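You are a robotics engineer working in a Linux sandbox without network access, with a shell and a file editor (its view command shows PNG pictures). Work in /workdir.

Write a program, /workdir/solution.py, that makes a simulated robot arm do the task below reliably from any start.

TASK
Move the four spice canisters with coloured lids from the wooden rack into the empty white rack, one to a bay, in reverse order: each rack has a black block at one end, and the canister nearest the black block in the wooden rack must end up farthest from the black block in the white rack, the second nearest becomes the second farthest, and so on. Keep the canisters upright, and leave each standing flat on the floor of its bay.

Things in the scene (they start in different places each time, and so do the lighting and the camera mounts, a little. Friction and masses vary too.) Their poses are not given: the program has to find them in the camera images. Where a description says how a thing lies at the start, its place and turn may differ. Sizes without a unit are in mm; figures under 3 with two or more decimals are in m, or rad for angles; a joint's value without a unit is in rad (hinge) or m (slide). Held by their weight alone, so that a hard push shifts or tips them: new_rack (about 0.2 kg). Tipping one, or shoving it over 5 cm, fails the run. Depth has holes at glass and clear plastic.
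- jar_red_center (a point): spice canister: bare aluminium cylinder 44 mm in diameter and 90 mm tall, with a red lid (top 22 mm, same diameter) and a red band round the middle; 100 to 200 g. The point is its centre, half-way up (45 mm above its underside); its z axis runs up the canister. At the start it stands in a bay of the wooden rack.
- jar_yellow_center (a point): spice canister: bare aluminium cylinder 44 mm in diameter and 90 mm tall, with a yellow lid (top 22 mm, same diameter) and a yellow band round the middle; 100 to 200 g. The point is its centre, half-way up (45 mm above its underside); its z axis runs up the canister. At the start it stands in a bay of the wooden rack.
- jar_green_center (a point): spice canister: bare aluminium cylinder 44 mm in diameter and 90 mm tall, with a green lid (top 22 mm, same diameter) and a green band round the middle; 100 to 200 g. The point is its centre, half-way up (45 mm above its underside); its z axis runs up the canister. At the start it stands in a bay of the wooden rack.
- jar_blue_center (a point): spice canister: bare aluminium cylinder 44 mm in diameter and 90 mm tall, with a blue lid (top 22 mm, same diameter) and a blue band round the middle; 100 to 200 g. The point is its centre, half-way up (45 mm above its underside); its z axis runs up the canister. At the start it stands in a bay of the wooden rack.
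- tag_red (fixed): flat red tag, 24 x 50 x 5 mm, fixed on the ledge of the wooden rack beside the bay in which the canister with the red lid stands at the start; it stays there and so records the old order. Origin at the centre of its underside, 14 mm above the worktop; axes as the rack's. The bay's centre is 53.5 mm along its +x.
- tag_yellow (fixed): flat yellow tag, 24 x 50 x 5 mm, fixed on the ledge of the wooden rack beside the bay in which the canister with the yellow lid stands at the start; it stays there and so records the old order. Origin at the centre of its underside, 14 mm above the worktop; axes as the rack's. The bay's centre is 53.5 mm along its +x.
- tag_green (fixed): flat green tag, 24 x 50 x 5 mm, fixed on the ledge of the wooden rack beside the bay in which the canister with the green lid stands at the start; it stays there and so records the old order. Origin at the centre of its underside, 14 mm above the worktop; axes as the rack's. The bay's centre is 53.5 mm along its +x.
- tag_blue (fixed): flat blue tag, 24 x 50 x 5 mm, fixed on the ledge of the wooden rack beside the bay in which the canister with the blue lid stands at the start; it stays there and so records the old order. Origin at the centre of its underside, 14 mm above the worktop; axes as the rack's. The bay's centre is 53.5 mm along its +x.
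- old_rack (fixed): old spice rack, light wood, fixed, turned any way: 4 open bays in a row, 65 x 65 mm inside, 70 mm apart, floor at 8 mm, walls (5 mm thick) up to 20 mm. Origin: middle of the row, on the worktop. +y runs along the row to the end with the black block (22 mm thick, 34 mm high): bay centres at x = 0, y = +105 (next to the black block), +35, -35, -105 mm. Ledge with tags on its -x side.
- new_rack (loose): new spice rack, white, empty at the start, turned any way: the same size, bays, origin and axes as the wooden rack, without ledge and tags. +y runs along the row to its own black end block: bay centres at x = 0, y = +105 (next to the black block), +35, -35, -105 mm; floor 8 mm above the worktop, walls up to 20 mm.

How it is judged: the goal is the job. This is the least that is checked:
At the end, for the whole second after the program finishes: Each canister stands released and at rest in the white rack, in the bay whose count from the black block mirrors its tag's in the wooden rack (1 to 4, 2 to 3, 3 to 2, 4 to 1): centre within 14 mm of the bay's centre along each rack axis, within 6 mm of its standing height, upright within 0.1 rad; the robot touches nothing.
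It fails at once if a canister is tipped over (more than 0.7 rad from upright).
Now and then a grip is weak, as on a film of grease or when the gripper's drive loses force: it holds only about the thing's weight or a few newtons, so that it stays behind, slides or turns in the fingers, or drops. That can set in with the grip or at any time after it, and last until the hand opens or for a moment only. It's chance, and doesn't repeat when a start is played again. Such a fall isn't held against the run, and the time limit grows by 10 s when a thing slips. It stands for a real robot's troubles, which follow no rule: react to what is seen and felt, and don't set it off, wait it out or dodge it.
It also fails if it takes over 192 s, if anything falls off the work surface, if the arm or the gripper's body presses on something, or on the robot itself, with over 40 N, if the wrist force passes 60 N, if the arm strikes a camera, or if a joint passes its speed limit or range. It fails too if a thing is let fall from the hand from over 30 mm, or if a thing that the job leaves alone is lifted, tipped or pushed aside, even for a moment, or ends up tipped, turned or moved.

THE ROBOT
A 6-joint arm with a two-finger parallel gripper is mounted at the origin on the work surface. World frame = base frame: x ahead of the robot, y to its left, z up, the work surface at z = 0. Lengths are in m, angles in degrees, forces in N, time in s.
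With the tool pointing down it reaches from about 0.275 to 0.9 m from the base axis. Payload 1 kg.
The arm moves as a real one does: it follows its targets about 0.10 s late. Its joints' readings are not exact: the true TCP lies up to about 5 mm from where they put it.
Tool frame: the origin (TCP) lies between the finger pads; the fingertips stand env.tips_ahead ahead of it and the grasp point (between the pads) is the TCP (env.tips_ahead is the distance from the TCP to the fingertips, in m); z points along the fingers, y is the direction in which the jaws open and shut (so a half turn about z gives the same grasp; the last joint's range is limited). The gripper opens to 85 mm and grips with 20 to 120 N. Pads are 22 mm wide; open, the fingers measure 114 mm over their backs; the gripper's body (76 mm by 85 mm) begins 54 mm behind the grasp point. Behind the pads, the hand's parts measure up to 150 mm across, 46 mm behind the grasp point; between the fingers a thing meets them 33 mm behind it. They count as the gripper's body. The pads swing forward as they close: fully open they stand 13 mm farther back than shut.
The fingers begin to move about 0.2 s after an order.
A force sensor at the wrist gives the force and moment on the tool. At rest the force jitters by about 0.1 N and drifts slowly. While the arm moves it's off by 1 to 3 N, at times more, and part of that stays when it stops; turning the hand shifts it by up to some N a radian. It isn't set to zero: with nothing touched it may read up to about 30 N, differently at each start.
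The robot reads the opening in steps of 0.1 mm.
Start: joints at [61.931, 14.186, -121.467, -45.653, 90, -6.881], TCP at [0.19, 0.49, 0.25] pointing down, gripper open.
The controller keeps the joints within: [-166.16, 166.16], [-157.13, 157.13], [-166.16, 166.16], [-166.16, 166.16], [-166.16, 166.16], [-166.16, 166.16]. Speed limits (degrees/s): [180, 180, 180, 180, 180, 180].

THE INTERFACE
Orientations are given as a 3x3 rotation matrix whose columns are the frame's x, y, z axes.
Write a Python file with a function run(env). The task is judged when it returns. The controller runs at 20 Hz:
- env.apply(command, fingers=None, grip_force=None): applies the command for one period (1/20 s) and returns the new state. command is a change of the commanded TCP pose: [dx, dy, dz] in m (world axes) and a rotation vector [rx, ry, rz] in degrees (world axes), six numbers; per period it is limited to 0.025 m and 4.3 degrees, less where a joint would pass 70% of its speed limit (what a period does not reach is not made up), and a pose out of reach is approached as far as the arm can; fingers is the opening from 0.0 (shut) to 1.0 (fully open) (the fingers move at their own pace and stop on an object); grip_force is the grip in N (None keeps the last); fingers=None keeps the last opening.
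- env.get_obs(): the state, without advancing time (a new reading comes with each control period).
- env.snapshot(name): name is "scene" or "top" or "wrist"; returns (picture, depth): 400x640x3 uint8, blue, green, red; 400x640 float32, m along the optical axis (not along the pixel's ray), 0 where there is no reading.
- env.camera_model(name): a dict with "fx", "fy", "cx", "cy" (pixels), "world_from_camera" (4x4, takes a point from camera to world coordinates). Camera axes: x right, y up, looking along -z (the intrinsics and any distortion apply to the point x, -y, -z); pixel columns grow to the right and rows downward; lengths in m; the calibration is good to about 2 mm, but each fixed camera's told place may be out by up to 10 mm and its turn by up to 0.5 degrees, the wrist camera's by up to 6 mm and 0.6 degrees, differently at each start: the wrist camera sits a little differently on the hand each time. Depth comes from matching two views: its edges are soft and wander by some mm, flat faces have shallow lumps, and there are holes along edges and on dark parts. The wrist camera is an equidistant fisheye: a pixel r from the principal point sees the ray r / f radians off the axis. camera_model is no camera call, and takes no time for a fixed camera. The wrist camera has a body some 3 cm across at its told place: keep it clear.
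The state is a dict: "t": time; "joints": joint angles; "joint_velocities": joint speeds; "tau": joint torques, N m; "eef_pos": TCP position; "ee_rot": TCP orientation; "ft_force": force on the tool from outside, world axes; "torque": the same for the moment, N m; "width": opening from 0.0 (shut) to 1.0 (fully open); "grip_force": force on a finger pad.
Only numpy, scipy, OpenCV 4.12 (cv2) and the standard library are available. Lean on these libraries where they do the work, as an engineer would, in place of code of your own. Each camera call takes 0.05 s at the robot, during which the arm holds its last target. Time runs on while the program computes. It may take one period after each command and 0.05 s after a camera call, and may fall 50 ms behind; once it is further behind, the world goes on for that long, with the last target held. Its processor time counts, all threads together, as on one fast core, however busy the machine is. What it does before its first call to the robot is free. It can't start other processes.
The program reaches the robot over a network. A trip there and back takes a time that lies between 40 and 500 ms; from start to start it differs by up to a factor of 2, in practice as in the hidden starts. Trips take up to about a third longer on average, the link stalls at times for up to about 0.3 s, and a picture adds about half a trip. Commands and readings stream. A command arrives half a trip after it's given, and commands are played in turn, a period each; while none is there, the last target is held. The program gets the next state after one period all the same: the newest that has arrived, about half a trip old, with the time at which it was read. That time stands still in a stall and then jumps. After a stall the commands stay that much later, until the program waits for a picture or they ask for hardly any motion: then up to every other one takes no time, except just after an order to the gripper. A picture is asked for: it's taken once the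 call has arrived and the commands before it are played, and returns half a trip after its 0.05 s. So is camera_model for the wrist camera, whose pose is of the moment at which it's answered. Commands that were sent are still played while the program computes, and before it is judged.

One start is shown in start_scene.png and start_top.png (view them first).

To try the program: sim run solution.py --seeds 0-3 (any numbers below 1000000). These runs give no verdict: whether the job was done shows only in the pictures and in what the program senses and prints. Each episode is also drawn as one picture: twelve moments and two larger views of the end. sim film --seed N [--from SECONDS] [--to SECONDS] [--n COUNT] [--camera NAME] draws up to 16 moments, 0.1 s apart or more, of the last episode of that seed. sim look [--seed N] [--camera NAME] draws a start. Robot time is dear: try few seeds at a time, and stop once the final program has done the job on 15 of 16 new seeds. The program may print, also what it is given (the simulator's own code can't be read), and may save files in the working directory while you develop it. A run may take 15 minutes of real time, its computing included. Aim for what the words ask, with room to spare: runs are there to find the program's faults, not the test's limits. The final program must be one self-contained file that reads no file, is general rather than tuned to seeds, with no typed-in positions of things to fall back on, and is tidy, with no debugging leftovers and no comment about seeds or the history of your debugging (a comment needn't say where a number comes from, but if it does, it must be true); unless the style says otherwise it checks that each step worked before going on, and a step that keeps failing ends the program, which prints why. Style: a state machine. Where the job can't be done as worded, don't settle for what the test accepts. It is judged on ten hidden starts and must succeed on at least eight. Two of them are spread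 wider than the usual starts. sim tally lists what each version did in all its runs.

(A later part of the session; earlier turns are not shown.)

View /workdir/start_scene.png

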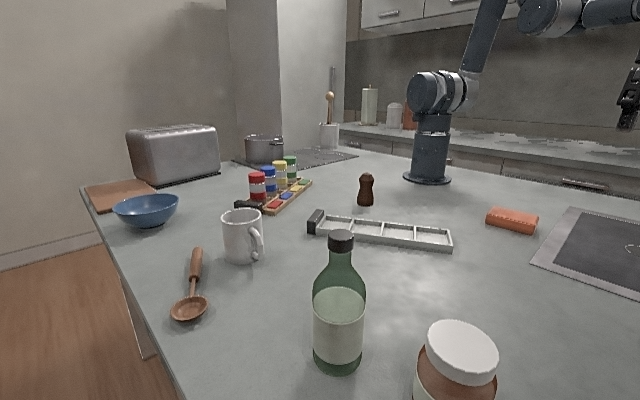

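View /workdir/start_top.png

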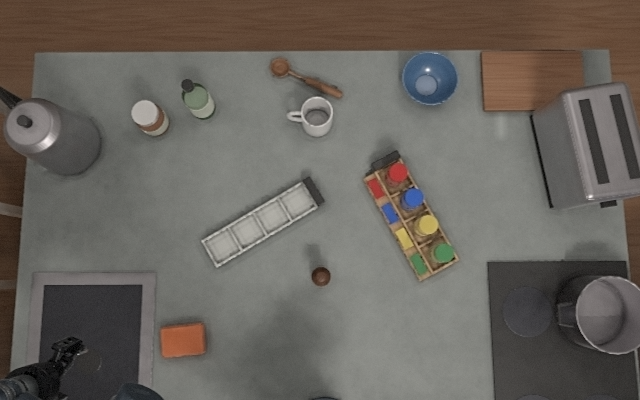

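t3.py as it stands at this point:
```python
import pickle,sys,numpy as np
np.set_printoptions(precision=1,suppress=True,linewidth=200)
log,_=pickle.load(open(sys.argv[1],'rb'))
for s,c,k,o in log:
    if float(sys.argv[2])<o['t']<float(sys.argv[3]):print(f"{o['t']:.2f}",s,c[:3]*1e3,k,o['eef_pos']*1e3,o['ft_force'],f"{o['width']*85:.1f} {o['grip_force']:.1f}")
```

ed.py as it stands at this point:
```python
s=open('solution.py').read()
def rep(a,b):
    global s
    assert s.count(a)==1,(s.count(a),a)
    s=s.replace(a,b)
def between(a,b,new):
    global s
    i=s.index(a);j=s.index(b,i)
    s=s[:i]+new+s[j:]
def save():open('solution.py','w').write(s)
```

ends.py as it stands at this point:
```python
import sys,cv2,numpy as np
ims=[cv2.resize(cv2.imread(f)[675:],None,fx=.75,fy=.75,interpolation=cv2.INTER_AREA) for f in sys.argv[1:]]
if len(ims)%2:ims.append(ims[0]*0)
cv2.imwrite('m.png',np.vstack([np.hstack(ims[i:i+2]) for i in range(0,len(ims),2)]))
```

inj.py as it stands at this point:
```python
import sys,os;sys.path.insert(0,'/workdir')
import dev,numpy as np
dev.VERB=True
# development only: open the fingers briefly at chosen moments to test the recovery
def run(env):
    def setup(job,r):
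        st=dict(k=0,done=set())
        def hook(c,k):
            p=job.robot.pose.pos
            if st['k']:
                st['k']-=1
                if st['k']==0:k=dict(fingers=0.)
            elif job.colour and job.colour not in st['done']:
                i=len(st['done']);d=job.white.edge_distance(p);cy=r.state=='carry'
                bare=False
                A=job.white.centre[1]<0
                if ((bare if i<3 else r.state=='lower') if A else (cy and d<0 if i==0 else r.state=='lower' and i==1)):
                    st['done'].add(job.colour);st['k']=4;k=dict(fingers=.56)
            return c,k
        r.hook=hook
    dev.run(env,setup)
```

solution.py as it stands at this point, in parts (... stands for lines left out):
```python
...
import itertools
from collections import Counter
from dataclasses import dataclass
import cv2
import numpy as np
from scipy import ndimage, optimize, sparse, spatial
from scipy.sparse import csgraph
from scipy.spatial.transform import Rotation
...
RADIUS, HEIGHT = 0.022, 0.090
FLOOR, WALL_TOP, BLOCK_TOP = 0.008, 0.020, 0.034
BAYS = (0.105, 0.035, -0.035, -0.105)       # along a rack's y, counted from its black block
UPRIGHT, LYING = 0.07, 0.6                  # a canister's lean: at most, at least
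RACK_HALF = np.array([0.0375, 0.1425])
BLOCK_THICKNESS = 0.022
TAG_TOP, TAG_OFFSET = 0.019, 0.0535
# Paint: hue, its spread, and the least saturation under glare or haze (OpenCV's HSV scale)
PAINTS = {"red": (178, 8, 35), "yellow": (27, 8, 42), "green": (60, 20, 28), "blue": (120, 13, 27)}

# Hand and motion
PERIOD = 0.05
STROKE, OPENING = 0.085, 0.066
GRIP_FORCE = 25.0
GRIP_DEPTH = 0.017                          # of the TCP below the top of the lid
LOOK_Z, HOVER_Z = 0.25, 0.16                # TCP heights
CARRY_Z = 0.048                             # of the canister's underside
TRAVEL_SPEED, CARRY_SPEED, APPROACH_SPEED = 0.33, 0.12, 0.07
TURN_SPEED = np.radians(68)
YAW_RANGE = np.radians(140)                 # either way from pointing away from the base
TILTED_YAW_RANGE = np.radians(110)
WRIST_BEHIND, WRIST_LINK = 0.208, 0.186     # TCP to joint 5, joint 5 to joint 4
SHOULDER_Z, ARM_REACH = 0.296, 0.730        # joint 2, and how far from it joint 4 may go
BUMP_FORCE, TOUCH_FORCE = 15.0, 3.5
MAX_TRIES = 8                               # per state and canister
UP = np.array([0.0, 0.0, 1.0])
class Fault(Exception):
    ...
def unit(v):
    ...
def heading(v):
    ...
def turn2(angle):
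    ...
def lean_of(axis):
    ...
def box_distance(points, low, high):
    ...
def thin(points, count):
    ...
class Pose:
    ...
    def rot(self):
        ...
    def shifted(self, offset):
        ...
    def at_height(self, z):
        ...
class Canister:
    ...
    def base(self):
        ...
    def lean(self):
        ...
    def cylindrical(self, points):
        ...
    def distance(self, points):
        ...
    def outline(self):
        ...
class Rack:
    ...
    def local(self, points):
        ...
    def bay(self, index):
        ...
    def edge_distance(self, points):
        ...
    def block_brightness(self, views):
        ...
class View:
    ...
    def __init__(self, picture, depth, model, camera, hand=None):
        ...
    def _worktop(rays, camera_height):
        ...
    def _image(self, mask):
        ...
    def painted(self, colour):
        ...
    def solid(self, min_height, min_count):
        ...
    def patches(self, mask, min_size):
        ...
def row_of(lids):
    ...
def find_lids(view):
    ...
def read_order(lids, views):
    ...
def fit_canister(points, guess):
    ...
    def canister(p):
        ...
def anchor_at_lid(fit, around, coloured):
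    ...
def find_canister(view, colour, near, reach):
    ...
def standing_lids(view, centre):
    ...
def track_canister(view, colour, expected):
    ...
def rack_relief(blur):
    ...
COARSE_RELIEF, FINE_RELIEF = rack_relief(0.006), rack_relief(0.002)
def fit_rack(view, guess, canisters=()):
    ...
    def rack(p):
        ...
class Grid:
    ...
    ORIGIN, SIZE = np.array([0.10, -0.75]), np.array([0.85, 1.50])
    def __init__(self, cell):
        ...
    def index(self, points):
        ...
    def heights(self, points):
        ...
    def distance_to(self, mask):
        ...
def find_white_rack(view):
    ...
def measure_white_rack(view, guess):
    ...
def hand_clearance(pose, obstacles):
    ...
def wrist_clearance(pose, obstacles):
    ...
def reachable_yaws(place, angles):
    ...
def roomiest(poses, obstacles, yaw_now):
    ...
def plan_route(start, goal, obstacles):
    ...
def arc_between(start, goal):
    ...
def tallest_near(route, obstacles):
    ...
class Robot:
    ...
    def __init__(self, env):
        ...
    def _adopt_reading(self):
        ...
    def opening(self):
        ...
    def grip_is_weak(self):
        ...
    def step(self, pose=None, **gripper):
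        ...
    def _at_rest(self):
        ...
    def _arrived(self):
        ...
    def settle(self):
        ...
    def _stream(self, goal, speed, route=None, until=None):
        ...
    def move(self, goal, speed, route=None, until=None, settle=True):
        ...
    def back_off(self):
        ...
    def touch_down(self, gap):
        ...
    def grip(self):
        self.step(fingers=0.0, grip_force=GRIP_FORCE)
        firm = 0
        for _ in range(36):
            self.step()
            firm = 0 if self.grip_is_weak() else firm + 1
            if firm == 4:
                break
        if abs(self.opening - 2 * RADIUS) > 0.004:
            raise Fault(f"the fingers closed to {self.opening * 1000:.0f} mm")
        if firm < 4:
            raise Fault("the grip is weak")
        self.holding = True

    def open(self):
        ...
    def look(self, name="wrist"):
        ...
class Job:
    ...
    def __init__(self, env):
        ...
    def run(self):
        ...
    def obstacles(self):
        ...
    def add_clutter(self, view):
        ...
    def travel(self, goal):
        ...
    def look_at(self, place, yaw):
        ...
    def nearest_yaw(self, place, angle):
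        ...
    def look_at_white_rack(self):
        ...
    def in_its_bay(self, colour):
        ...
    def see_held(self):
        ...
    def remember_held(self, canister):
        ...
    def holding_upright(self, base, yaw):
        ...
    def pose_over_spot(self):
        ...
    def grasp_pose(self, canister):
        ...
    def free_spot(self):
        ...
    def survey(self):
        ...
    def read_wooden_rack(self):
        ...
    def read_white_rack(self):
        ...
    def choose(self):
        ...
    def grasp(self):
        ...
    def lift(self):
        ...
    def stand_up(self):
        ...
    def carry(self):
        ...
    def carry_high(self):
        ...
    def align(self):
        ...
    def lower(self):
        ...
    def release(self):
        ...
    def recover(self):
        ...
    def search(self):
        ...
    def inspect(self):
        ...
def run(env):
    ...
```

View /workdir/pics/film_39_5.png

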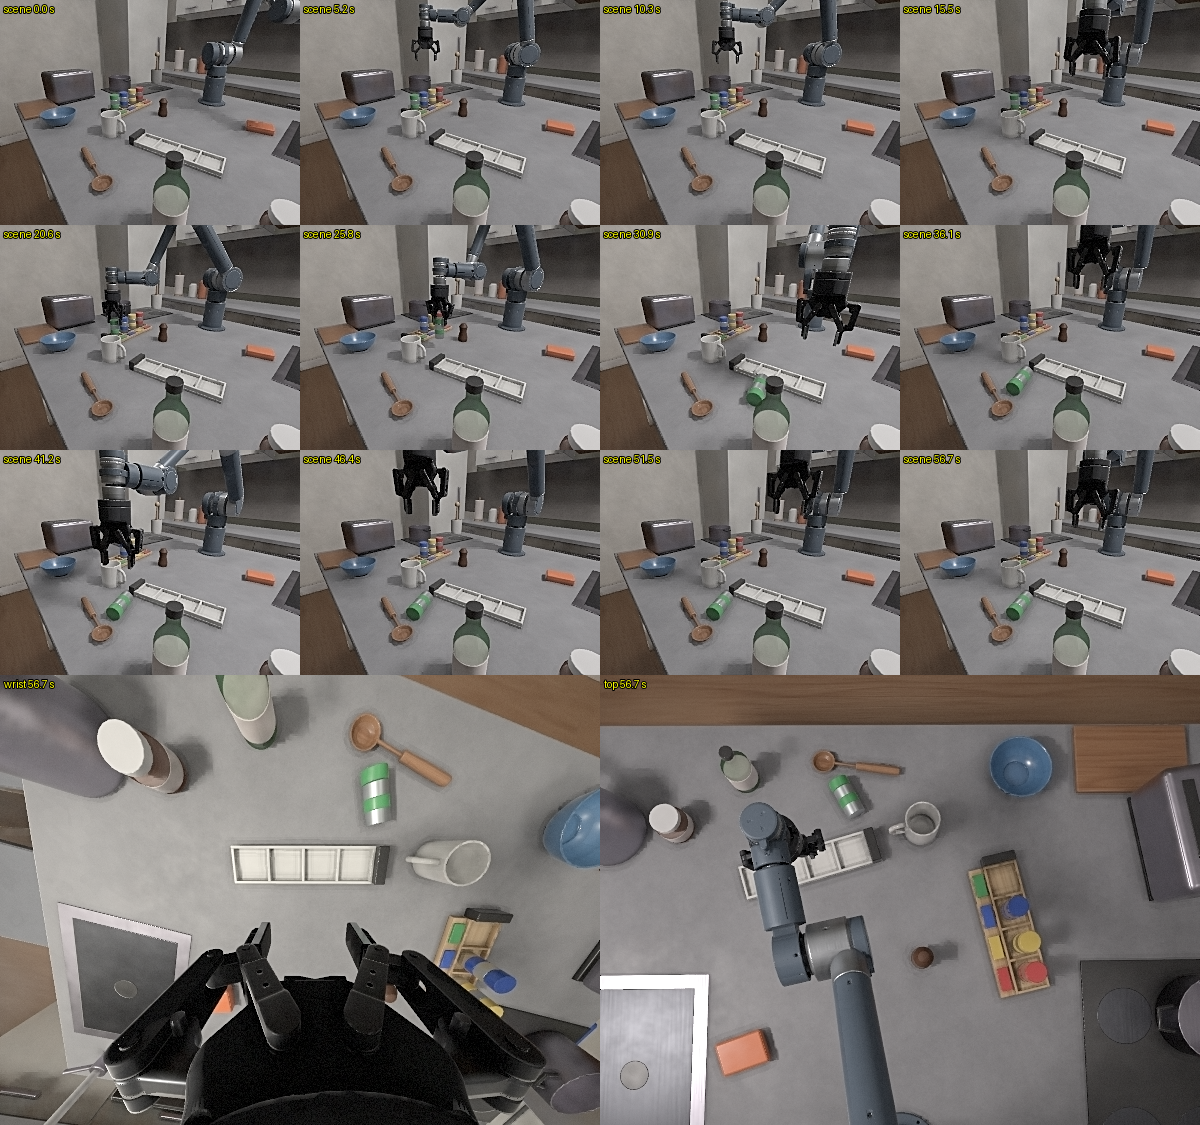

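```bash
cd /workdir; sed -i 's/A=job.white.centre\[1\]<0/A=False/' inj.py; sim run inj.py --seeds 3 | grep -v -E '^ +[0-9.]+ (lift|carry|recover) '
```

```text
seed 3: ran (100.38 s, 4.43 s of it while the program computed)
  peaks (forces smoothed over 0.04 s; joint_speed as a share of its limit): {'wrist_N': 22.14, 'joint_speed': 0.49}
  printed:
      0.0 survey None 
    Order from the black block of the wooden rack: red, blue, yellow, green
      10.2 read_wooden_rack None cam [-0.6 -2.6  0. ]
      12.9 read_white_rack None [565.1 108. ] 237.8
      20.3 grasp red dF[1.6 2.2 2.5] z0.081 room 27 j6 73
      28.1 align red [11.3  0.1 10. ] [0.5 2.7] dF[0.6 0.6 0.9]
      31.1 lower red [11.3  0.1 10. ] [0.5 2.7] dF[1.  0.9 5.9]
      34.4 release red [477.6 165.    8.5] lean 0.007
      40.8 grasp blue dF[3.8 1.8 7. ] z0.081 room 27 j6 66
      46.7 align blue [  0.1   0.1 -16.9] [0.2 0.1] dF[0. 0. 0.]
      47.5 lower blue [  0.1   0.1 -16.9] [0.2 0.1] dF[0.9 2.1 3.5]
    47.5 s, lower, blue: the canister slipped out of the fingers
    47.8 s, recover, blue: the hand bumped into something
    48.0 s, recover, blue: the hand bumped into something
      50.7 search blue [551.5 138.4   8.4] lean 0.012
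      53.7 inspect blue [571.4 112.8] 236.1 red[-1.1 -0.2]z8.3 l0.006  blue[-10.8   4.6]z8.3 l0.005  yellow[232.   85.7]z8.0 l0.000  green[263.8  73.2]z8.0 l0.000
      60.6 grasp yellow dF[1.2 1.6 3.3] z0.082 room 29 j6 46
      66.7 align yellow [  0.2   0.2 -16.8] [0.2 0.3] dF[0. 0. 0.]
      70.7 lower yellow [  0.2   0.2 -16.8] [0.2 0.3] dF[1.  0.8 5.5]
      74.1 release yellow [602.   93.7   8.6] lean 0.002
      80.6 grasp green dF[4.6 2.6 6.9] z0.082 room 42 j6 20
      87.2 align green [  0.5   0.  -16.9] [0.5 0. ] dF[0. 0. 0.]
      91.5 lower green [  0.5   0.  -16.9] [0.5 0. ] dF[1.3 0.6 4.7]
      94.7 release green [660.7  55.    8.6] lean 0.006
      97.8 inspect green [570.6 113. ] 236.2 red[-0.8 -0.1]z8.4 l0.010  blue[-11.1   5.4]z8.3 l0.010  yellow[-1.4  3.3]z8.5 l0.009  green[-2.1  3.5]z8.5 l0.015
    97.8 s: all four canisters stand in their bays.
    data/r462255482717.pkl min room 25.906725636027186
seed 3 drawn, picture: /workdir/pics/film_40_3.png
1 run
```

```bash
cd /workdir; python3 t3.py data/r462255482717.pkl 46.6 49.2; sim film --seed 3 --from 47.0 --to 48.5 --n 12 --camera wrist
```

View /workdir/pics/part_6_3.png

```text
46.68 align [0. 0. 0.] {} [535.5 126.5 121.2] [ 8.4 -0.6 -1.5] 43.1 26.9
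46.73 lower [ 0.  0. -1.] {'fingers': 0.56} [535.5 126.5 121.2] [ 8.1 -0.6 -1.3] 43.1 26.9
46.76 lower [ 0.  0. -1.] {} [535.5 126.5 121.2] [ 8.4 -0.5 -1.4] 43.1 26.9
46.80 lower [ 0.  0. -1.] {} [535.5 126.5 121.2] [ 8.2 -0.7 -1.8] 43.1 26.9
46.87 lower [ 0.  0. -1.] {} [535.5 126.5 121.2] [ 8.5 -0.5 -1.5] 43.1 26.9
46.90 lower [ 0.  0. -1.] {'fingers': 0.0} [535.5 126.5 121.2] [ 8.3 -0.8 -1.5] 43.1 26.9
46.99 lower [ 0.   0.  -0.6] {} [535.5 126.5 121.2] [ 8.3 -0.8 -1.1] 43.1 26.9
47.04 lower [ 0.   0.  -0.4] {} [535.6 126.5 121. ] [ 8.6 -0.8 -0.7] 43.1 26.9
47.08 lower [ 0.   0.  -0.3] {} [535.4 126.5 120.2] [ 9.  -0.9 -0.6] 43.1 26.9
47.12 lower [ 0.   0.  -0.5] {} [534.7 126.4 118.7] [ 8.4 -1.  -1.8] 43.1 26.9
47.17 lower [ 0.   0.  -0.9] {} [534.6 126.4 117.4] [ 8.2 -0.6 -0.7] 45.5 0.0
47.23 lower [ 0.  0. -1.] {} [535.9 126.5 117.6] [ 8.7 -0.4  1. ] 47.5 0.0
47.28 lower [ 0.   0.  -0.6] {} [536.1 126.6 117. ] [7.6 0.5 0.3] 47.6 0.0
47.34 lower [ 0.   0.  -0.6] {} [536.  126.9 115.9] [ 8.1  1.4 -0.3] 47.6 0.0
47.39 lower [ 0.   0.  -0.8] {} [536.1 126.6 115.6] [ 8.1  0.1 -0. ] 44.1 0.0
47.42 lower [ 0.   0.  -0.6] {} [536.4 126.6 115.5] [8.3 0.5 0.6] 39.3 0.0
47.48 lower [ 0.   0.  -0.4] {} [537.2 126.6 116.3] [ 7.8 -0.4  2.2] 30.7 0.7
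47.52 recover [0. 0. 8.] {} [538.3 126.1 116.6] [ 8.4 -3.3  6. ] 24.5 2.5
47.58 recover [-0.   0.   0.1] {} [539.2 125.9 116.9] [ 4.4 -3.2 14.2] 15.8 7.2
47.61 recover [-0.   0.   0.7] {} [539.7 125.7 117. ] [ 4.5 -4.9 15.7] 12.0 7.1
47.66 recover [-0.   0.   1.6] {} [540.  126.  116.8] [ 4.2 -3.9 16.2] 4.6 7.9
47.74 recover [-0.   0.   2.9] {} [540.6 126.5 116.6] [ 2.8 -3.  20.8] 0.2 10.2
47.79 recover [ 5.1 -0.1  0. ] {} [541.1 126.5 116.6] [ 2.4 -3.3 22. ] 0.2 10.9
47.83 recover [0. 0. 8.] {} [541.3 126.6 116.6] [ 3.6 -2.7 21.6] 0.2 10.7
47.86 recover [-0.   0.   0.1] {} [540.7 126.5 116.7] [ 9.8 -1.7 11.1] 0.1 5.5
47.93 recover [-0.   0.   0.7] {} [537.3 126.9 117.3] [8.1 0.2 1.3] 0.0 0.5
47.98 recover [-3.4  0.4  0. ] {} [536.8 126.7 117.4] [ 9.  -0.3 -0.3] 0.0 0.0
48.02 recover [0. 0. 8.] {} [535.6 126.2 117.4] [ 7.9 -1.1 -0.7] 0.0 0.0
48.05 recover [-0.   0.   0.1] {} [535.3 126.5 118. ] [ 8.  -0.5 -1. ] 0.0 0.0
48.13 recover [-0.   0.   0.7] {} [537.1 126.8 121.1] [ 8.8  0.3 -0.1] 0.0 0.0
48.19 recover [-0.   0.   1.6] {} [538.1 126.4 125.3] [ 7.5 -1.3 -1. ] 0.0 0.0
48.24 recover [-0.   0.   2.9] {} [541.  127.7 130.9] [9.5 0.3 2.6] 0.0 0.0
48.27 recover [-0.   0.   4.1] {} [541.7 127.3 132.3] [ 9.8 -0.3  1.7] 0.0 0.0
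48.33 recover [-0.  0.  5.] {} [540.1 126.7 132.4] [ 9.2 -0.3 -0.1] 0.0 0.0
48.39 recover [-0.   0.   5.6] {} [537.  126.8 135.9] [ 6.5 -0.2 -1.5] 0.0 0.0
48.44 recover [-0.   0.   5.6] {} [539.5 127.  141.4] [9.8 0.3 2.4] 0.0 0.0
48.49 recover [-0.  0.  5.] {} [538.6 126.8 142.2] [ 8.5 -0.5  1. ] 0.0 0.0
48.54 recover [-0.   0.   4.1] {} [536.6 126.8 141.4] [ 7.8  0.5 -1.6] 0.0 0.0
48.59 recover [-0.   0.   2.9] {} [536.2 126.4 143.4] [ 8.5 -0.8 -0.3] 0.0 0.0
48.64 recover [-0.   0.   1.6] {} [535.7 126.6 146.9] [ 7.8 -0.4 -0.4] 0.0 0.0
48.67 recover [-0.   0.   0.7] {} [535.4 126.6 149.8] [ 7.8 -0.4 -0.8] 0.0 0.0
48.71 recover [-0.   0.   0.1] {} [535.6 126.5 153.4] [ 7.4 -0.  -0.2] 0.0 0.0
48.78 recover [0. 0. 0.] {'fingers': 0.7764705882352941} [536.5 126.7 162.7] [8.8 0.2 0.2] 0.0 0.0
48.80 recover [0. 0. 0.] {} [536.6 126.7 164.6] [8.5 0.2 0.7] 0.0 0.0
48.89 recover [0. 0. 0.] {} [536.9 126.7 173.7] [ 8.1 -0.1  0.7] 0.0 0.0
48.94 recover [0. 0. 0.] {} [537.2 126.8 177.1] [ 8.6 -0.3  0.8] 0.0 0.0
48.98 recover [0. 0. 0.] {} [537.3 126.7 178.8] [ 9.  -1.   1.1] 0.0 0.0
49.02 recover [0. 0. 0.] {} [537.2 126.8 179.6] [ 8.8 -0.5  0.3] 0.0 0.0
49.09 recover [0. 0. 0.] {} [536.9 126.8 179.6] [ 8.4 -0.7  0.1] 0.0 0.0
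49.12 recover [0. 0. 0.] {} [536.7 126.9 179.3] [ 8.6 -0.5 -0.3] 0.0 0.0
49.17 recover [0. 0. 0.] {} [536.7 126.9 179.3] [ 8.5 -0.9  0. ] 0.0 0.0
picture: /workdir/pics/part_6_3.png
```

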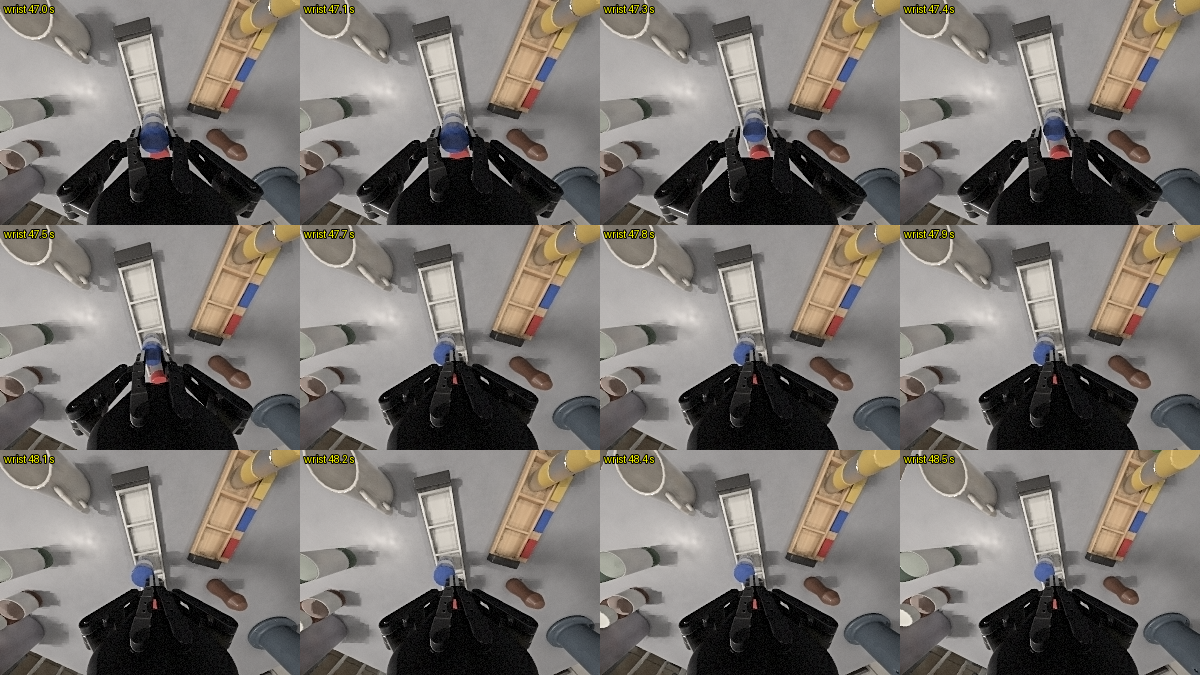

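```bash
cd /workdir; python3 - <<'E'
from ed import *
rep("GRIP_FORCE = 25.0","CLOSED = 0.034                              # so that empty fingers do not sweep across a lid\nGRIP_FORCE = 25.0")
rep("fingers=0.0, grip_force","fingers=CLOSED / STROKE, grip_force")
save()
E
sed -i "s/k=dict(fingers=0.)/k=dict(fingers=.4)/; s/st\['k'\]=4;k=dict(fingers=.56)/st['k']=4;k=dict(fingers=.56 if i else .62)/" inj.py; sim run inj.py --seeds 3 | grep -v -E '^ +[0-9.]+ (carry|recover) '; python3 - <<'E'
import pickle,glob,os,numpy as np
log,_=pickle.load(open(max(glob.glob('/workdir/data/r*.pkl'),key=os.path.getmtime),'rb'))
print('grip force while carrying',np.percentile([o['grip_force'] for s,c,k,o in log if s=='carry'],[10,50,90]))
E
```

```text
seed 3: ran (48.53 s, 2.89 s of it while the program computed)
  peaks (forces smoothed over 0.04 s; joint_speed as a share of its limit): {'wrist_N': 2.82, 'joint_speed': 0.47}
  printed:
      0.0 survey None 
    Order from the black block of the wooden rack: red, blue, yellow, green
      10.3 read_wooden_rack None cam [-0.4 -2.7  0. ]
      13.1 read_white_rack None [565.1 108. ] 237.8
      20.3 grasp red dF[1.4 1.8 1.9] z0.081 room 27 j6 73
      22.5 lift red [  0.4  -0.1 -16.9] [0.2 0.1] dF[1.4 0.6 3.9]
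    24.7 s, carry, red: the canister slipped out of the fingers
      27.4 search red [762.7 228.   21.2] lean 1.565
      29.9 inspect red [564.2 106.9] 237.9 red[-208.   208.8]z21.2 l1.565  blue[190.5  87.9]z8.0 l0.000  yellow[226.5  80.3]z8.0 l0.000  green[260.6  67.6]z8.0 l0.000
      30.8 grasp red dF[0. 0. 0.] z0.250 room 43 j6 129
    30.8 s, grasp, red: there is no pose with room for the hand
      32.6 search red [710.9 330.3  21.2] lean 1.565
      34.4 inspect red [564.2 106.7] 238.0 red[-267.4  110.8]z21.2 l1.565  blue[190.3  87.7]z8.0 l0.000  yellow[226.4  80. ]z8.0 l0.000  green[260.6  67.3]z8.0 l0.000
      35.3 grasp red dF[0. 0. 0.] z0.250 room 43 j6 129
    35.3 s, grasp, red: there is no pose with room for the hand
      37.1 search red [709.1 331.1  22.1] lean 1.582
      38.9 inspect red [564.1 106.7] 238.0 red[-267.1  108.9]z22.1 l1.582  blue[190.3  87.8]z8.0 l0.000  yellow[226.4  80.1]z8.0 l0.000  green[260.5  67.4]z8.0 l0.000
      39.8 grasp red dF[0. 0. 0.] z0.250 room 43 j6 129
    39.8 s, grasp, red: there is no pose with room for the hand
      41.7 search red [709.9 329.4  21.2] lean 1.562
      43.5 inspect red [564.2 106.7] 238.0 red[-266.   110.4]z21.2 l1.562  blue[190.3  87.7]z8.0 l0.000  yellow[226.4  80. ]z8.0 l0.000  green[260.6  67.3]z8.0 l0.000
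      44.3 grasp red dF[0. 0. 0.] z0.250 room 43 j6 129
    44.3 s, grasp, red: there is no pose with room for the hand
      46.1 search red [709.9 330.2  21.5] lean 1.571
    Giving up after 8 tries of choose: there is no pose with room for the hand.
    data/r604336518192.pkl min room 26.413829065429738
seed 3 drawn, picture: /workdir/pics/film_41_3.png
1 run
grip force while carrying [ 0.         26.04288384 26.04359409]
```

```bash
cd /workdir; python3 - <<'E'
import re
s=open('inj.py').read()
s=re.sub(r"if \(\(bare.*:\n","if (i==0 and r.state=='lower') or (i==1 and job.colour=='green' and cy and .06<d<.09):\n",s)
s=s.replace("fingers=.56 if i else .62","fingers=.56")
open('inj.py','w').write(s)
E
sim run inj.py --seeds 4 | grep -v -E '^ +[0-9.]+ (carry|recover|lift) '
```

```text
seed 4: ran (147.48 s, 5.35 s of it while the program computed)
  peaks (forces smoothed over 0.04 s; joint_speed as a share of its limit): {'wrist_N': 14.5, 'joint_speed': 0.4}
  printed:
      0.0 survey None 
    Order from the black block of the wooden rack: blue, green, yellow, red
      9.3 read_wooden_rack None cam [-1.3 -2.5  0. ]
      12.5 read_white_rack None [ 512.4 -110.3] 243.5
      19.5 grasp blue dF[1.6 2.6 1.7] z0.081 room 26 j6 74
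      26.0 align blue [  0.5  -0.5 -17.1] [-0.2 -0.2] dF[0. 0. 0.]
      26.7 lower blue [  0.5  -0.5 -17.1] [-0.2 -0.2] dF[1.2 3.3 1.7]
    26.7 s, lower, blue: the canister slipped out of the fingers
    27.1 s, recover, blue: the hand bumped into something
      29.6 search blue [422.9 -60.2   7.8] lean 0.017
      32.4 inspect blue [ 512.8 -110.3] 243.3 blue[-4.   0.4]z7.7 l0.002  green[-349.7 -110.6]z8.0 l0.000  yellow[-388.7 -241.7]z8.0 l0.000  red[-426.4 -368. ]z8.0 l0.000
      39.3 grasp green dF[1.6 5.3 1.9] z0.081 room 26 j6 96
    44.8 s, carry, green: the canister slipped out of the fingers
      47.4 search green [521.  -59.1  44.9] lean 1.771
      50.3 inspect green [ 512.3 -110.6] 243.5 blue[-4.6  1.7]z7.8 l0.010  green[-53.6  21.1]z45.4 l1.763  yellow[-389.9 -240. ]z8.0 l0.000  red[-427.8 -366.2]z8.0 l0.000
      58.7 grasp green dF[1.6 1.5 2.7] z0.039 room 2 j6 78
      61.3 stand_up green 
      67.6 carry_high green 
      68.5 align green [21.4 -1.3 -3.8] [44.5  0. ] dF[0. 0. 0.]
      73.2 lower green [21.4 -1.3 -3.8] [44.5  0. ] dF[0.7 0.8 4.7]
      78.0 release green [ 442.5 -237.2    0.1] lean 0.000
      83.6 grasp green dF[3.1 2.4 7.5] z0.073 room 97 j6 85
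      88.7 align green [  0.5  -0.5 -16.8] [ 0.2 -0.3] dF[0. 0. 0.]
      92.7 lower green [  0.5  -0.5 -16.8] [ 0.2 -0.3] dF[2.1 0.7 5.8]
      95.9 release green [481.3 -96.8   8. ] lean 0.009
      102.8 grasp yellow dF[1.8 2.1 1.3] z0.081 room 23 j6 72
      111.2 align yellow [  0.6  -0.4 -16.9] [ 0.1 -0.3] dF[0. 0. 0.]
      115.7 lower yellow [  0.6  -0.4 -16.9] [ 0.1 -0.3] dF[1.  0.7 4.6]
      118.7 release yellow [ 544.3 -127.     8. ] lean 0.004
      125.8 grasp red dF[1.4 2.2 1.7] z0.081 room 27 j6 71
      134.8 align red [  0.   -0.4 -16.9] [ 0.2 -0.3] dF[0. 0. 0.]
      139.2 lower red [  0.   -0.4 -16.9] [ 0.2 -0.3] dF[1.1 0.8 5.2]
      142.0 release red [ 607.4 -157.8    8. ] lean 0.004
      144.8 inspect red [ 512.1 -110.8] 243.6 blue[-5.3  1.7]z7.9 l0.008  green[0.4 1. ]z7.9 l0.001  yellow[0.4 3.7]z8.1 l0.012  red[0.2 3.3]z7.9 l0.006
    144.8 s: all four canisters stand in their bays.
    data/r774518067545.pkl min room 2.41120584142457
seed 4 drawn, picture: /workdir/pics/film_42_4.png
1 run
```

```bash
cd /workdir; python3 -m pyflakes solution.py 2>/dev/null; awk 'length>118' solution.py; grep -n -i -E 'seed|debug|open\(.*[rw]b' solution.py; md5sum solution.py; for r in 400-403 404-407; do sim run solution.py --seeds $r; done
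```

```text
cba8786f5474bc0b71a2cd5c4f87956f  solution.py
seed 400: ran (97.6 s, 3.28 s of it while the program computed)
  peaks (forces smoothed over 0.04 s; joint_speed as a share of its limit): {'wrist_N': 9.11, 'joint_speed': 0.39}
  printed:
    Order from the black block of the wooden rack: blue, yellow, green, red
    95.5 s: all four canisters stand in their bays.
seed 401: ran (106.37 s, 2.98 s of it while the program computed)
  peaks (forces smoothed over 0.04 s; joint_speed as a share of its limit): {'wrist_N': 9.66, 'joint_speed': 0.42}
  printed:
    Order from the black block of the wooden rack: green, red, blue, yellow
    104.0 s: all four canisters stand in their bays.
seed 402: ran (130.94 s, 4.35 s of it while the program computed)
  peaks (forces smoothed over 0.04 s; joint_speed as a share of its limit): {'wrist_N': 9.56, 'joint_speed': 0.4}
  printed:
    Order from the black block of the wooden rack: yellow, red, blue, green
    43.5 s, lift, red: the grip gave way
    78.1 s, lift, blue: the grip gave way
    128.7 s: all four canisters stand in their bays.
seed 403: ran (102.42 s, 2.87 s of it while the program computed)
  peaks (forces smoothed over 0.04 s; joint_speed as a share of its limit): {'wrist_N': 10.37, 'joint_speed': 0.39}
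  printed:
    Order from the black block of the wooden rack: yellow, blue, red, green
    100.2 s: all four canisters stand in their bays.
seed 400 drawn, picture: /workdir/pics/film_46_400.png
seed 401 drawn, picture: /workdir/pics/film_46_401.png
seed 402 drawn, picture: /workdir/pics/film_46_402.png
seed 403 drawn, picture: /workdir/pics/film_46_403.png
4 run
seed 404: ran (110.59 s, 3.45 s of it while the program computed)
  peaks (forces smoothed over 0.04 s; joint_speed as a share of its limit): {'wrist_N': 7.75, 'joint_speed': 0.42}
  printed:
    Order from the black block of the wooden rack: green, yellow, blue, red
    108.3 s: all four canisters stand in their bays.
seed 405: ran (107.12 s, 4.04 s of it while the program computed)
  peaks (forces smoothed over 0.04 s; joint_speed as a share of its limit): {'wrist_N': 7.13, 'joint_speed': 0.39}
  printed:
    Order from the black block of the wooden rack: yellow, red, blue, green
    78.8 s, lift, green: the grip gave way
    105.0 s: all four canisters stand in their bays.
seed 406: ran (107.47 s, 3.3 s of it while the program computed)
  peaks (forces smoothed over 0.04 s; joint_speed as a share of its limit): {'wrist_N': 7.31, 'joint_speed': 0.39}
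  printed:
    Order from the black block of the wooden rack: blue, green, yellow, red
    105.2 s: all four canisters stand in their bays.
seed 407: ran (124.43 s, 4.89 s of it while the program computed)
  peaks (forces smoothed over 0.04 s; joint_speed as a share of its limit): {'wrist_N': 7.46, 'joint_speed': 0.39}
  printed:
    Order from the black block of the wooden rack: yellow, blue, green, red
    21.6 s, lift, yellow: the grip gave way
    96.9 s, lift, red: the grip gave way
    122.4 s: all four canisters stand in their bays.
seed 404 drawn, picture: /workdir/pics/film_50_404.png
seed 405 drawn, picture: /workdir/pics/film_50_405.png
seed 406 drawn, picture: /workdir/pics/film_50_406.png
seed 407 drawn, picture: /workdir/pics/film_50_407.png
4 run
```

```bash
cd /workdir; for r in 408-411 412-415; do sim run solution.py --seeds $r | grep -v drawn; done; md5sum solution.py; sim tally; python3 ends.py $(ls pics/film_*_40[0-7].png); cp m.png e1.png; python3 ends.py $(ls pics/film_*_40[89].png pics/film_*_41?.png); cp m.png e2.png
```

View /workdir/e1.png

View /workdir/e2.png

```text
seed 408: ran (119.87 s, 3.99 s of it while the program computed)
  peaks (forces smoothed over 0.04 s; joint_speed as a share of its limit): {'wrist_N': 11.48, 'joint_speed': 0.4}
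  printed:
    Order from the black block of the wooden rack: green, red, blue, yellow
    87.1 s, lift, yellow: the grip gave way
    117.6 s: all four canisters stand in their bays.
seed 409: ran (98.71 s, 3.23 s of it while the program computed)
  peaks (forces smoothed over 0.04 s; joint_speed as a share of its limit): {'wrist_N': 7.74, 'joint_speed': 0.43}
  printed:
    Order from the black block of the wooden rack: red, green, yellow, blue
    96.6 s: all four canisters stand in their bays.
seed 410: ran (100.32 s, 3.32 s of it while the program computed)
  peaks (forces smoothed over 0.04 s; joint_speed as a share of its limit): {'wrist_N': 7.84, 'joint_speed': 0.39}
  printed:
    Order from the black block of the wooden rack: red, green, yellow, blue
    98.3 s: all four canisters stand in their bays.
seed 411: ran (129.59 s, 4.13 s of it while the program computed)
  peaks (forces smoothed over 0.04 s; joint_speed as a share of its limit): {'wrist_N': 9.59, 'joint_speed': 0.43}
  printed:
    Order from the black block of the wooden rack: red, blue, yellow, green
    47.1 s, lift, blue: the grip gave way
    80.4 s, lift, yellow: the canister slipped out of the fingers
    127.3 s: all four canisters stand in their bays.
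4 run
seed 412: ran (109.01 s, 2.99 s of it while the program computed)
  peaks (forces smoothed over 0.04 s; joint_speed as a share of its limit): {'wrist_N': 8.08, 'joint_speed': 0.49}
  printed:
    Order from the black block of the wooden rack: blue, yellow, green, red
    106.7 s: all four canisters stand in their bays.
seed 413: ran (106.06 s, 4.32 s of it while the program computed)
  peaks (forces smoothed over 0.04 s; joint_speed as a share of its limit): {'wrist_N': 9.34, 'joint_speed': 0.39}
  printed:
    Order from the black block of the wooden rack: red, green, blue, yellow
    35.2 s, lift, green: the grip gave way
    103.9 s: all four canisters stand in their bays.
seed 414: ran (103.95 s, 3.17 s of it while the program computed)
  peaks (forces smoothed over 0.04 s; joint_speed as a share of its limit): {'wrist_N': 7.02, 'joint_speed': 0.39}
  printed:
    Order from the black block of the wooden rack: yellow, red, blue, green
    101.9 s: all four canisters stand in their bays.
seed 415: ran (127.64 s, 3.26 s of it while the program computed)
  peaks (forces smoothed over 0.04 s; joint_speed as a share of its limit): {'wrist_N': 6.16, 'joint_speed': 0.39}
  printed:
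    Order from the black block of the wooden rack: green, yellow, blue, red
    125.2 s: all four canisters stand in their bays.
4 run
cba8786f5474bc0b71a2cd5c4f87956f  solution.py
versions 1-3: 7 runs
version 4, inj.py: 2 runs, on seeds 2-3; peak wrist force 4 N, highest fall 30 mm, largest shift of a thing to be left alone 2 mm
version 5, inj.py: 2 runs, on seeds 4-5; peak wrist force 27 N, highest fall 52 mm, largest shift of a thing to be left alone 0 mm
version 6, dev.py: 6 runs, on seeds 10-13,206,301; peak wrist force 13 N, highest fall 0 mm, largest shift of a thing to be left alone 0 mm
version 7, inj.py: 3 runs, on seeds 4-5; peak wrist force 10 N, highest fall 30 mm, largest shift of a thing to be left alone 0 mm
version 8, solution.py: 8 runs, on seeds 200-207; peak wrist force 30 N, highest fall 0 mm, largest shift of a thing to be left alone 0 mm
version 9, solution.py: 9 runs, on seeds 206,300-307; peak wrist force 11 N, highest fall 0 mm, largest shift of a thing to be left alone 0 mm
version 10, solution.py: 1 runs, on seeds 301; peak wrist force 9 N, highest fall 0 mm, largest shift of a thing to be left alone 0 mm
version 11, inj.py: 1 runs, on seeds 5; peak wrist force 3 N, highest fall 18 mm, largest shift of a thing to be left alone 0 mm
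version 12, inj.py: 1 runs, on seeds 3; peak wrist force 22 N, highest fall 15 mm, largest shift of a thing to be left alone 0 mm
version 13, inj.py: 1 runs, on seeds 3; peak wrist force 3 N, highest fall 13 mm, largest shift of a thing to be left alone 0 mm
version 14, inj.py: 1 runs, on seeds 4; peak wrist force 14 N, highest fall 30 mm, largest shift of a thing to be left alone 0 mm
version 15, solution.py as it stands: 16 runs, on seeds 400-415; peak wrist force 12 N, highest fall 0 mm, largest shift of a thing to be left alone 0 mm
```

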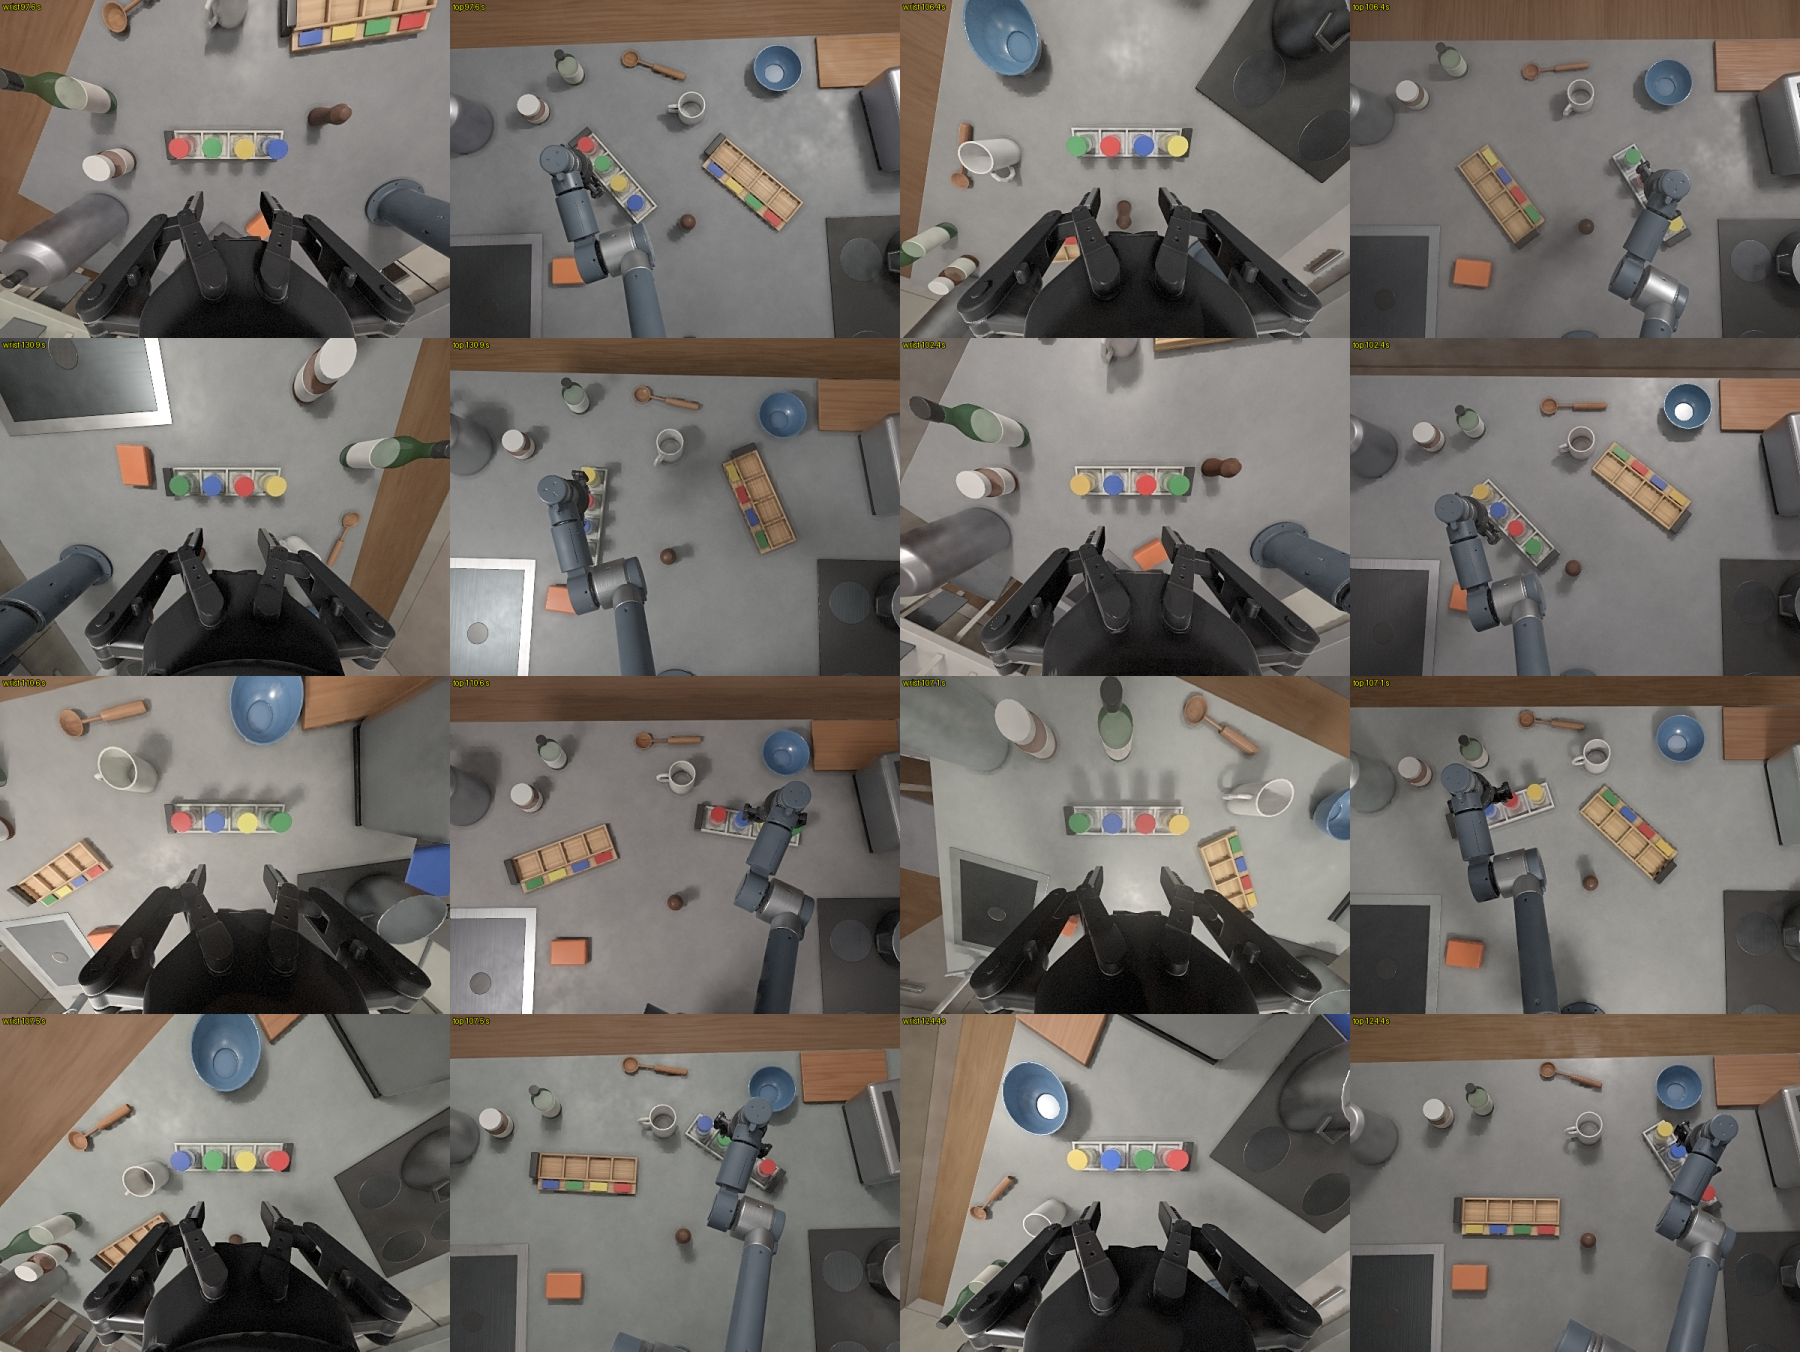

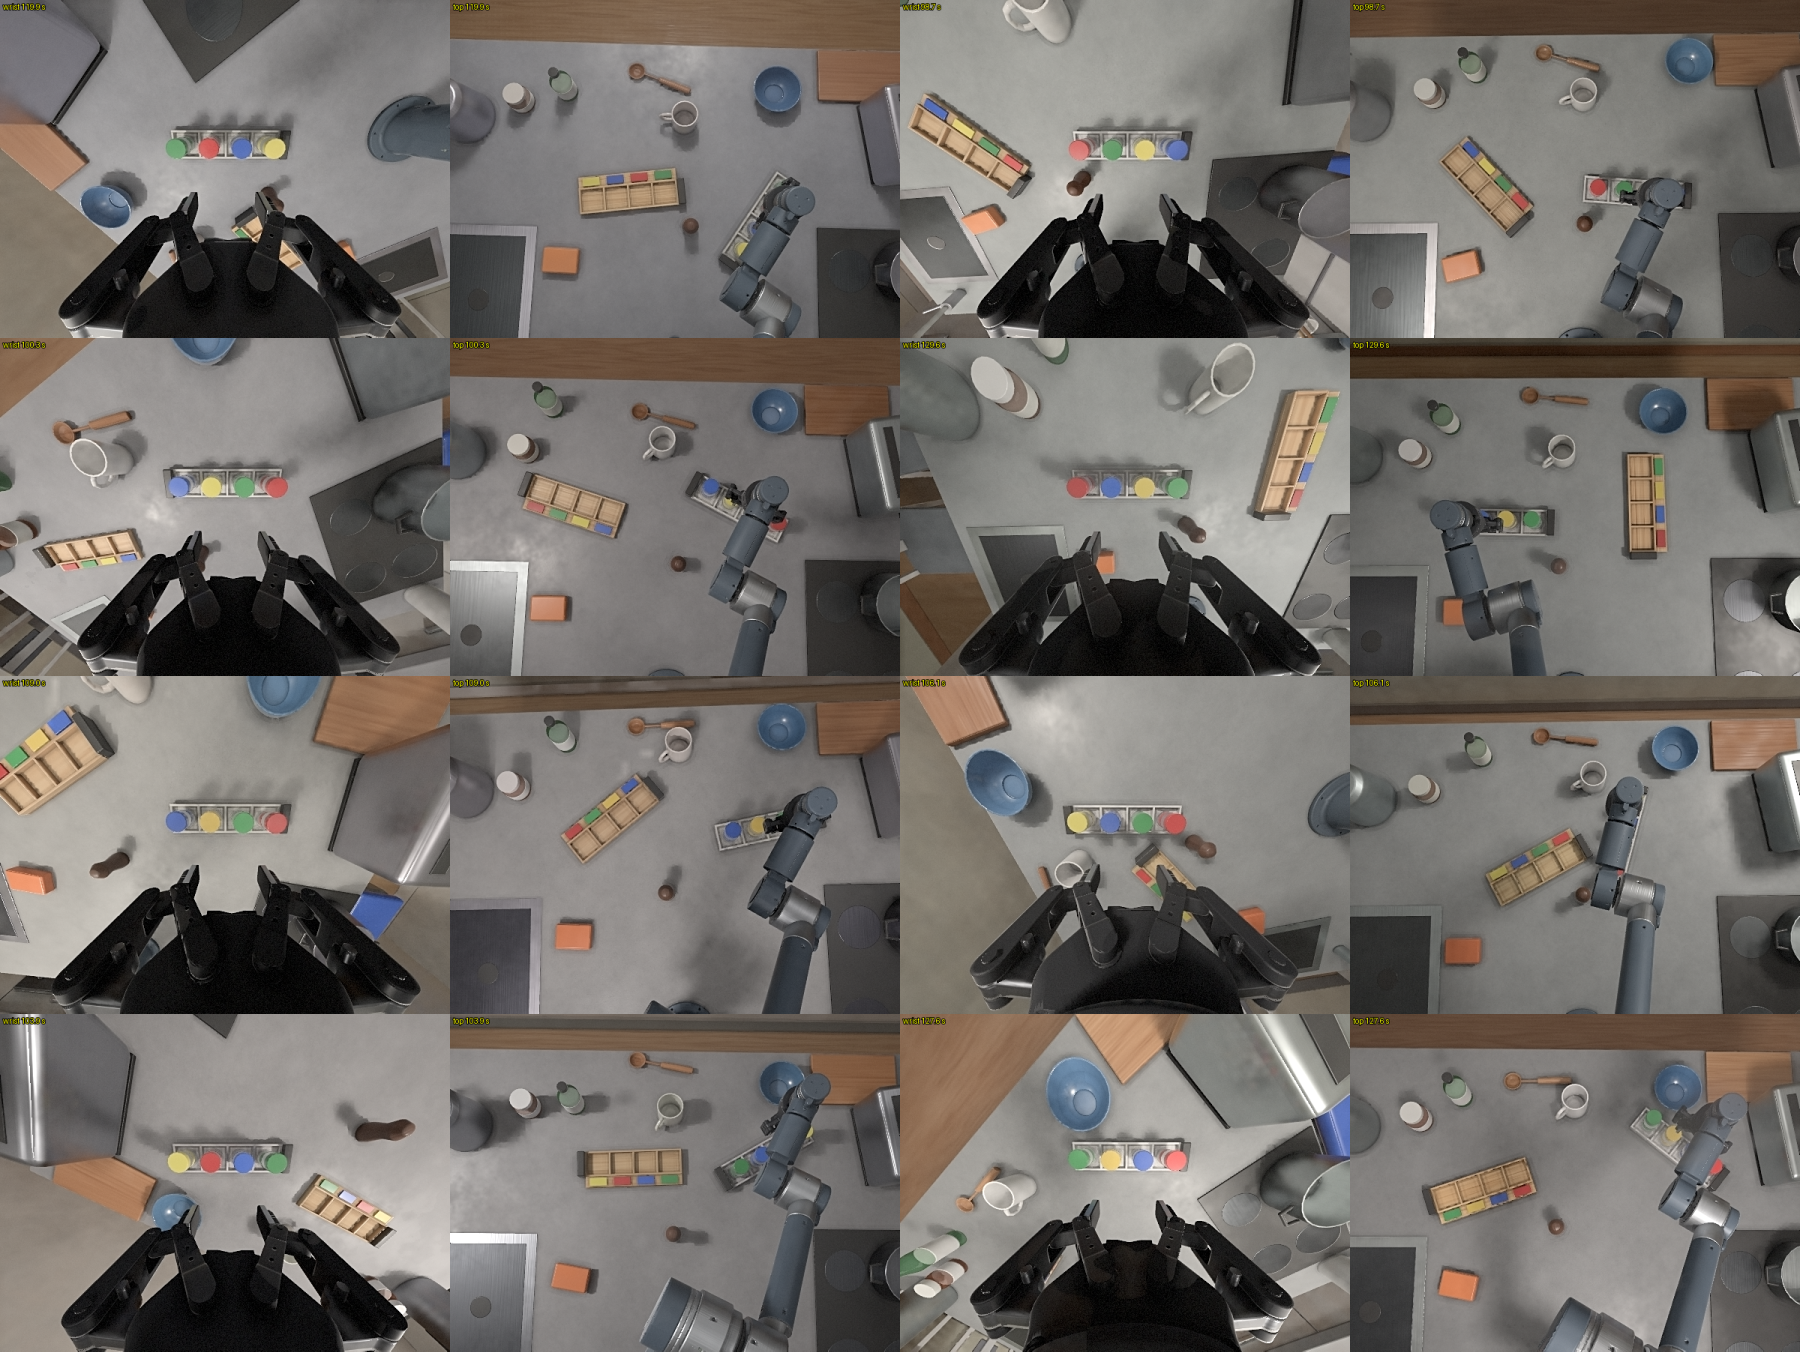

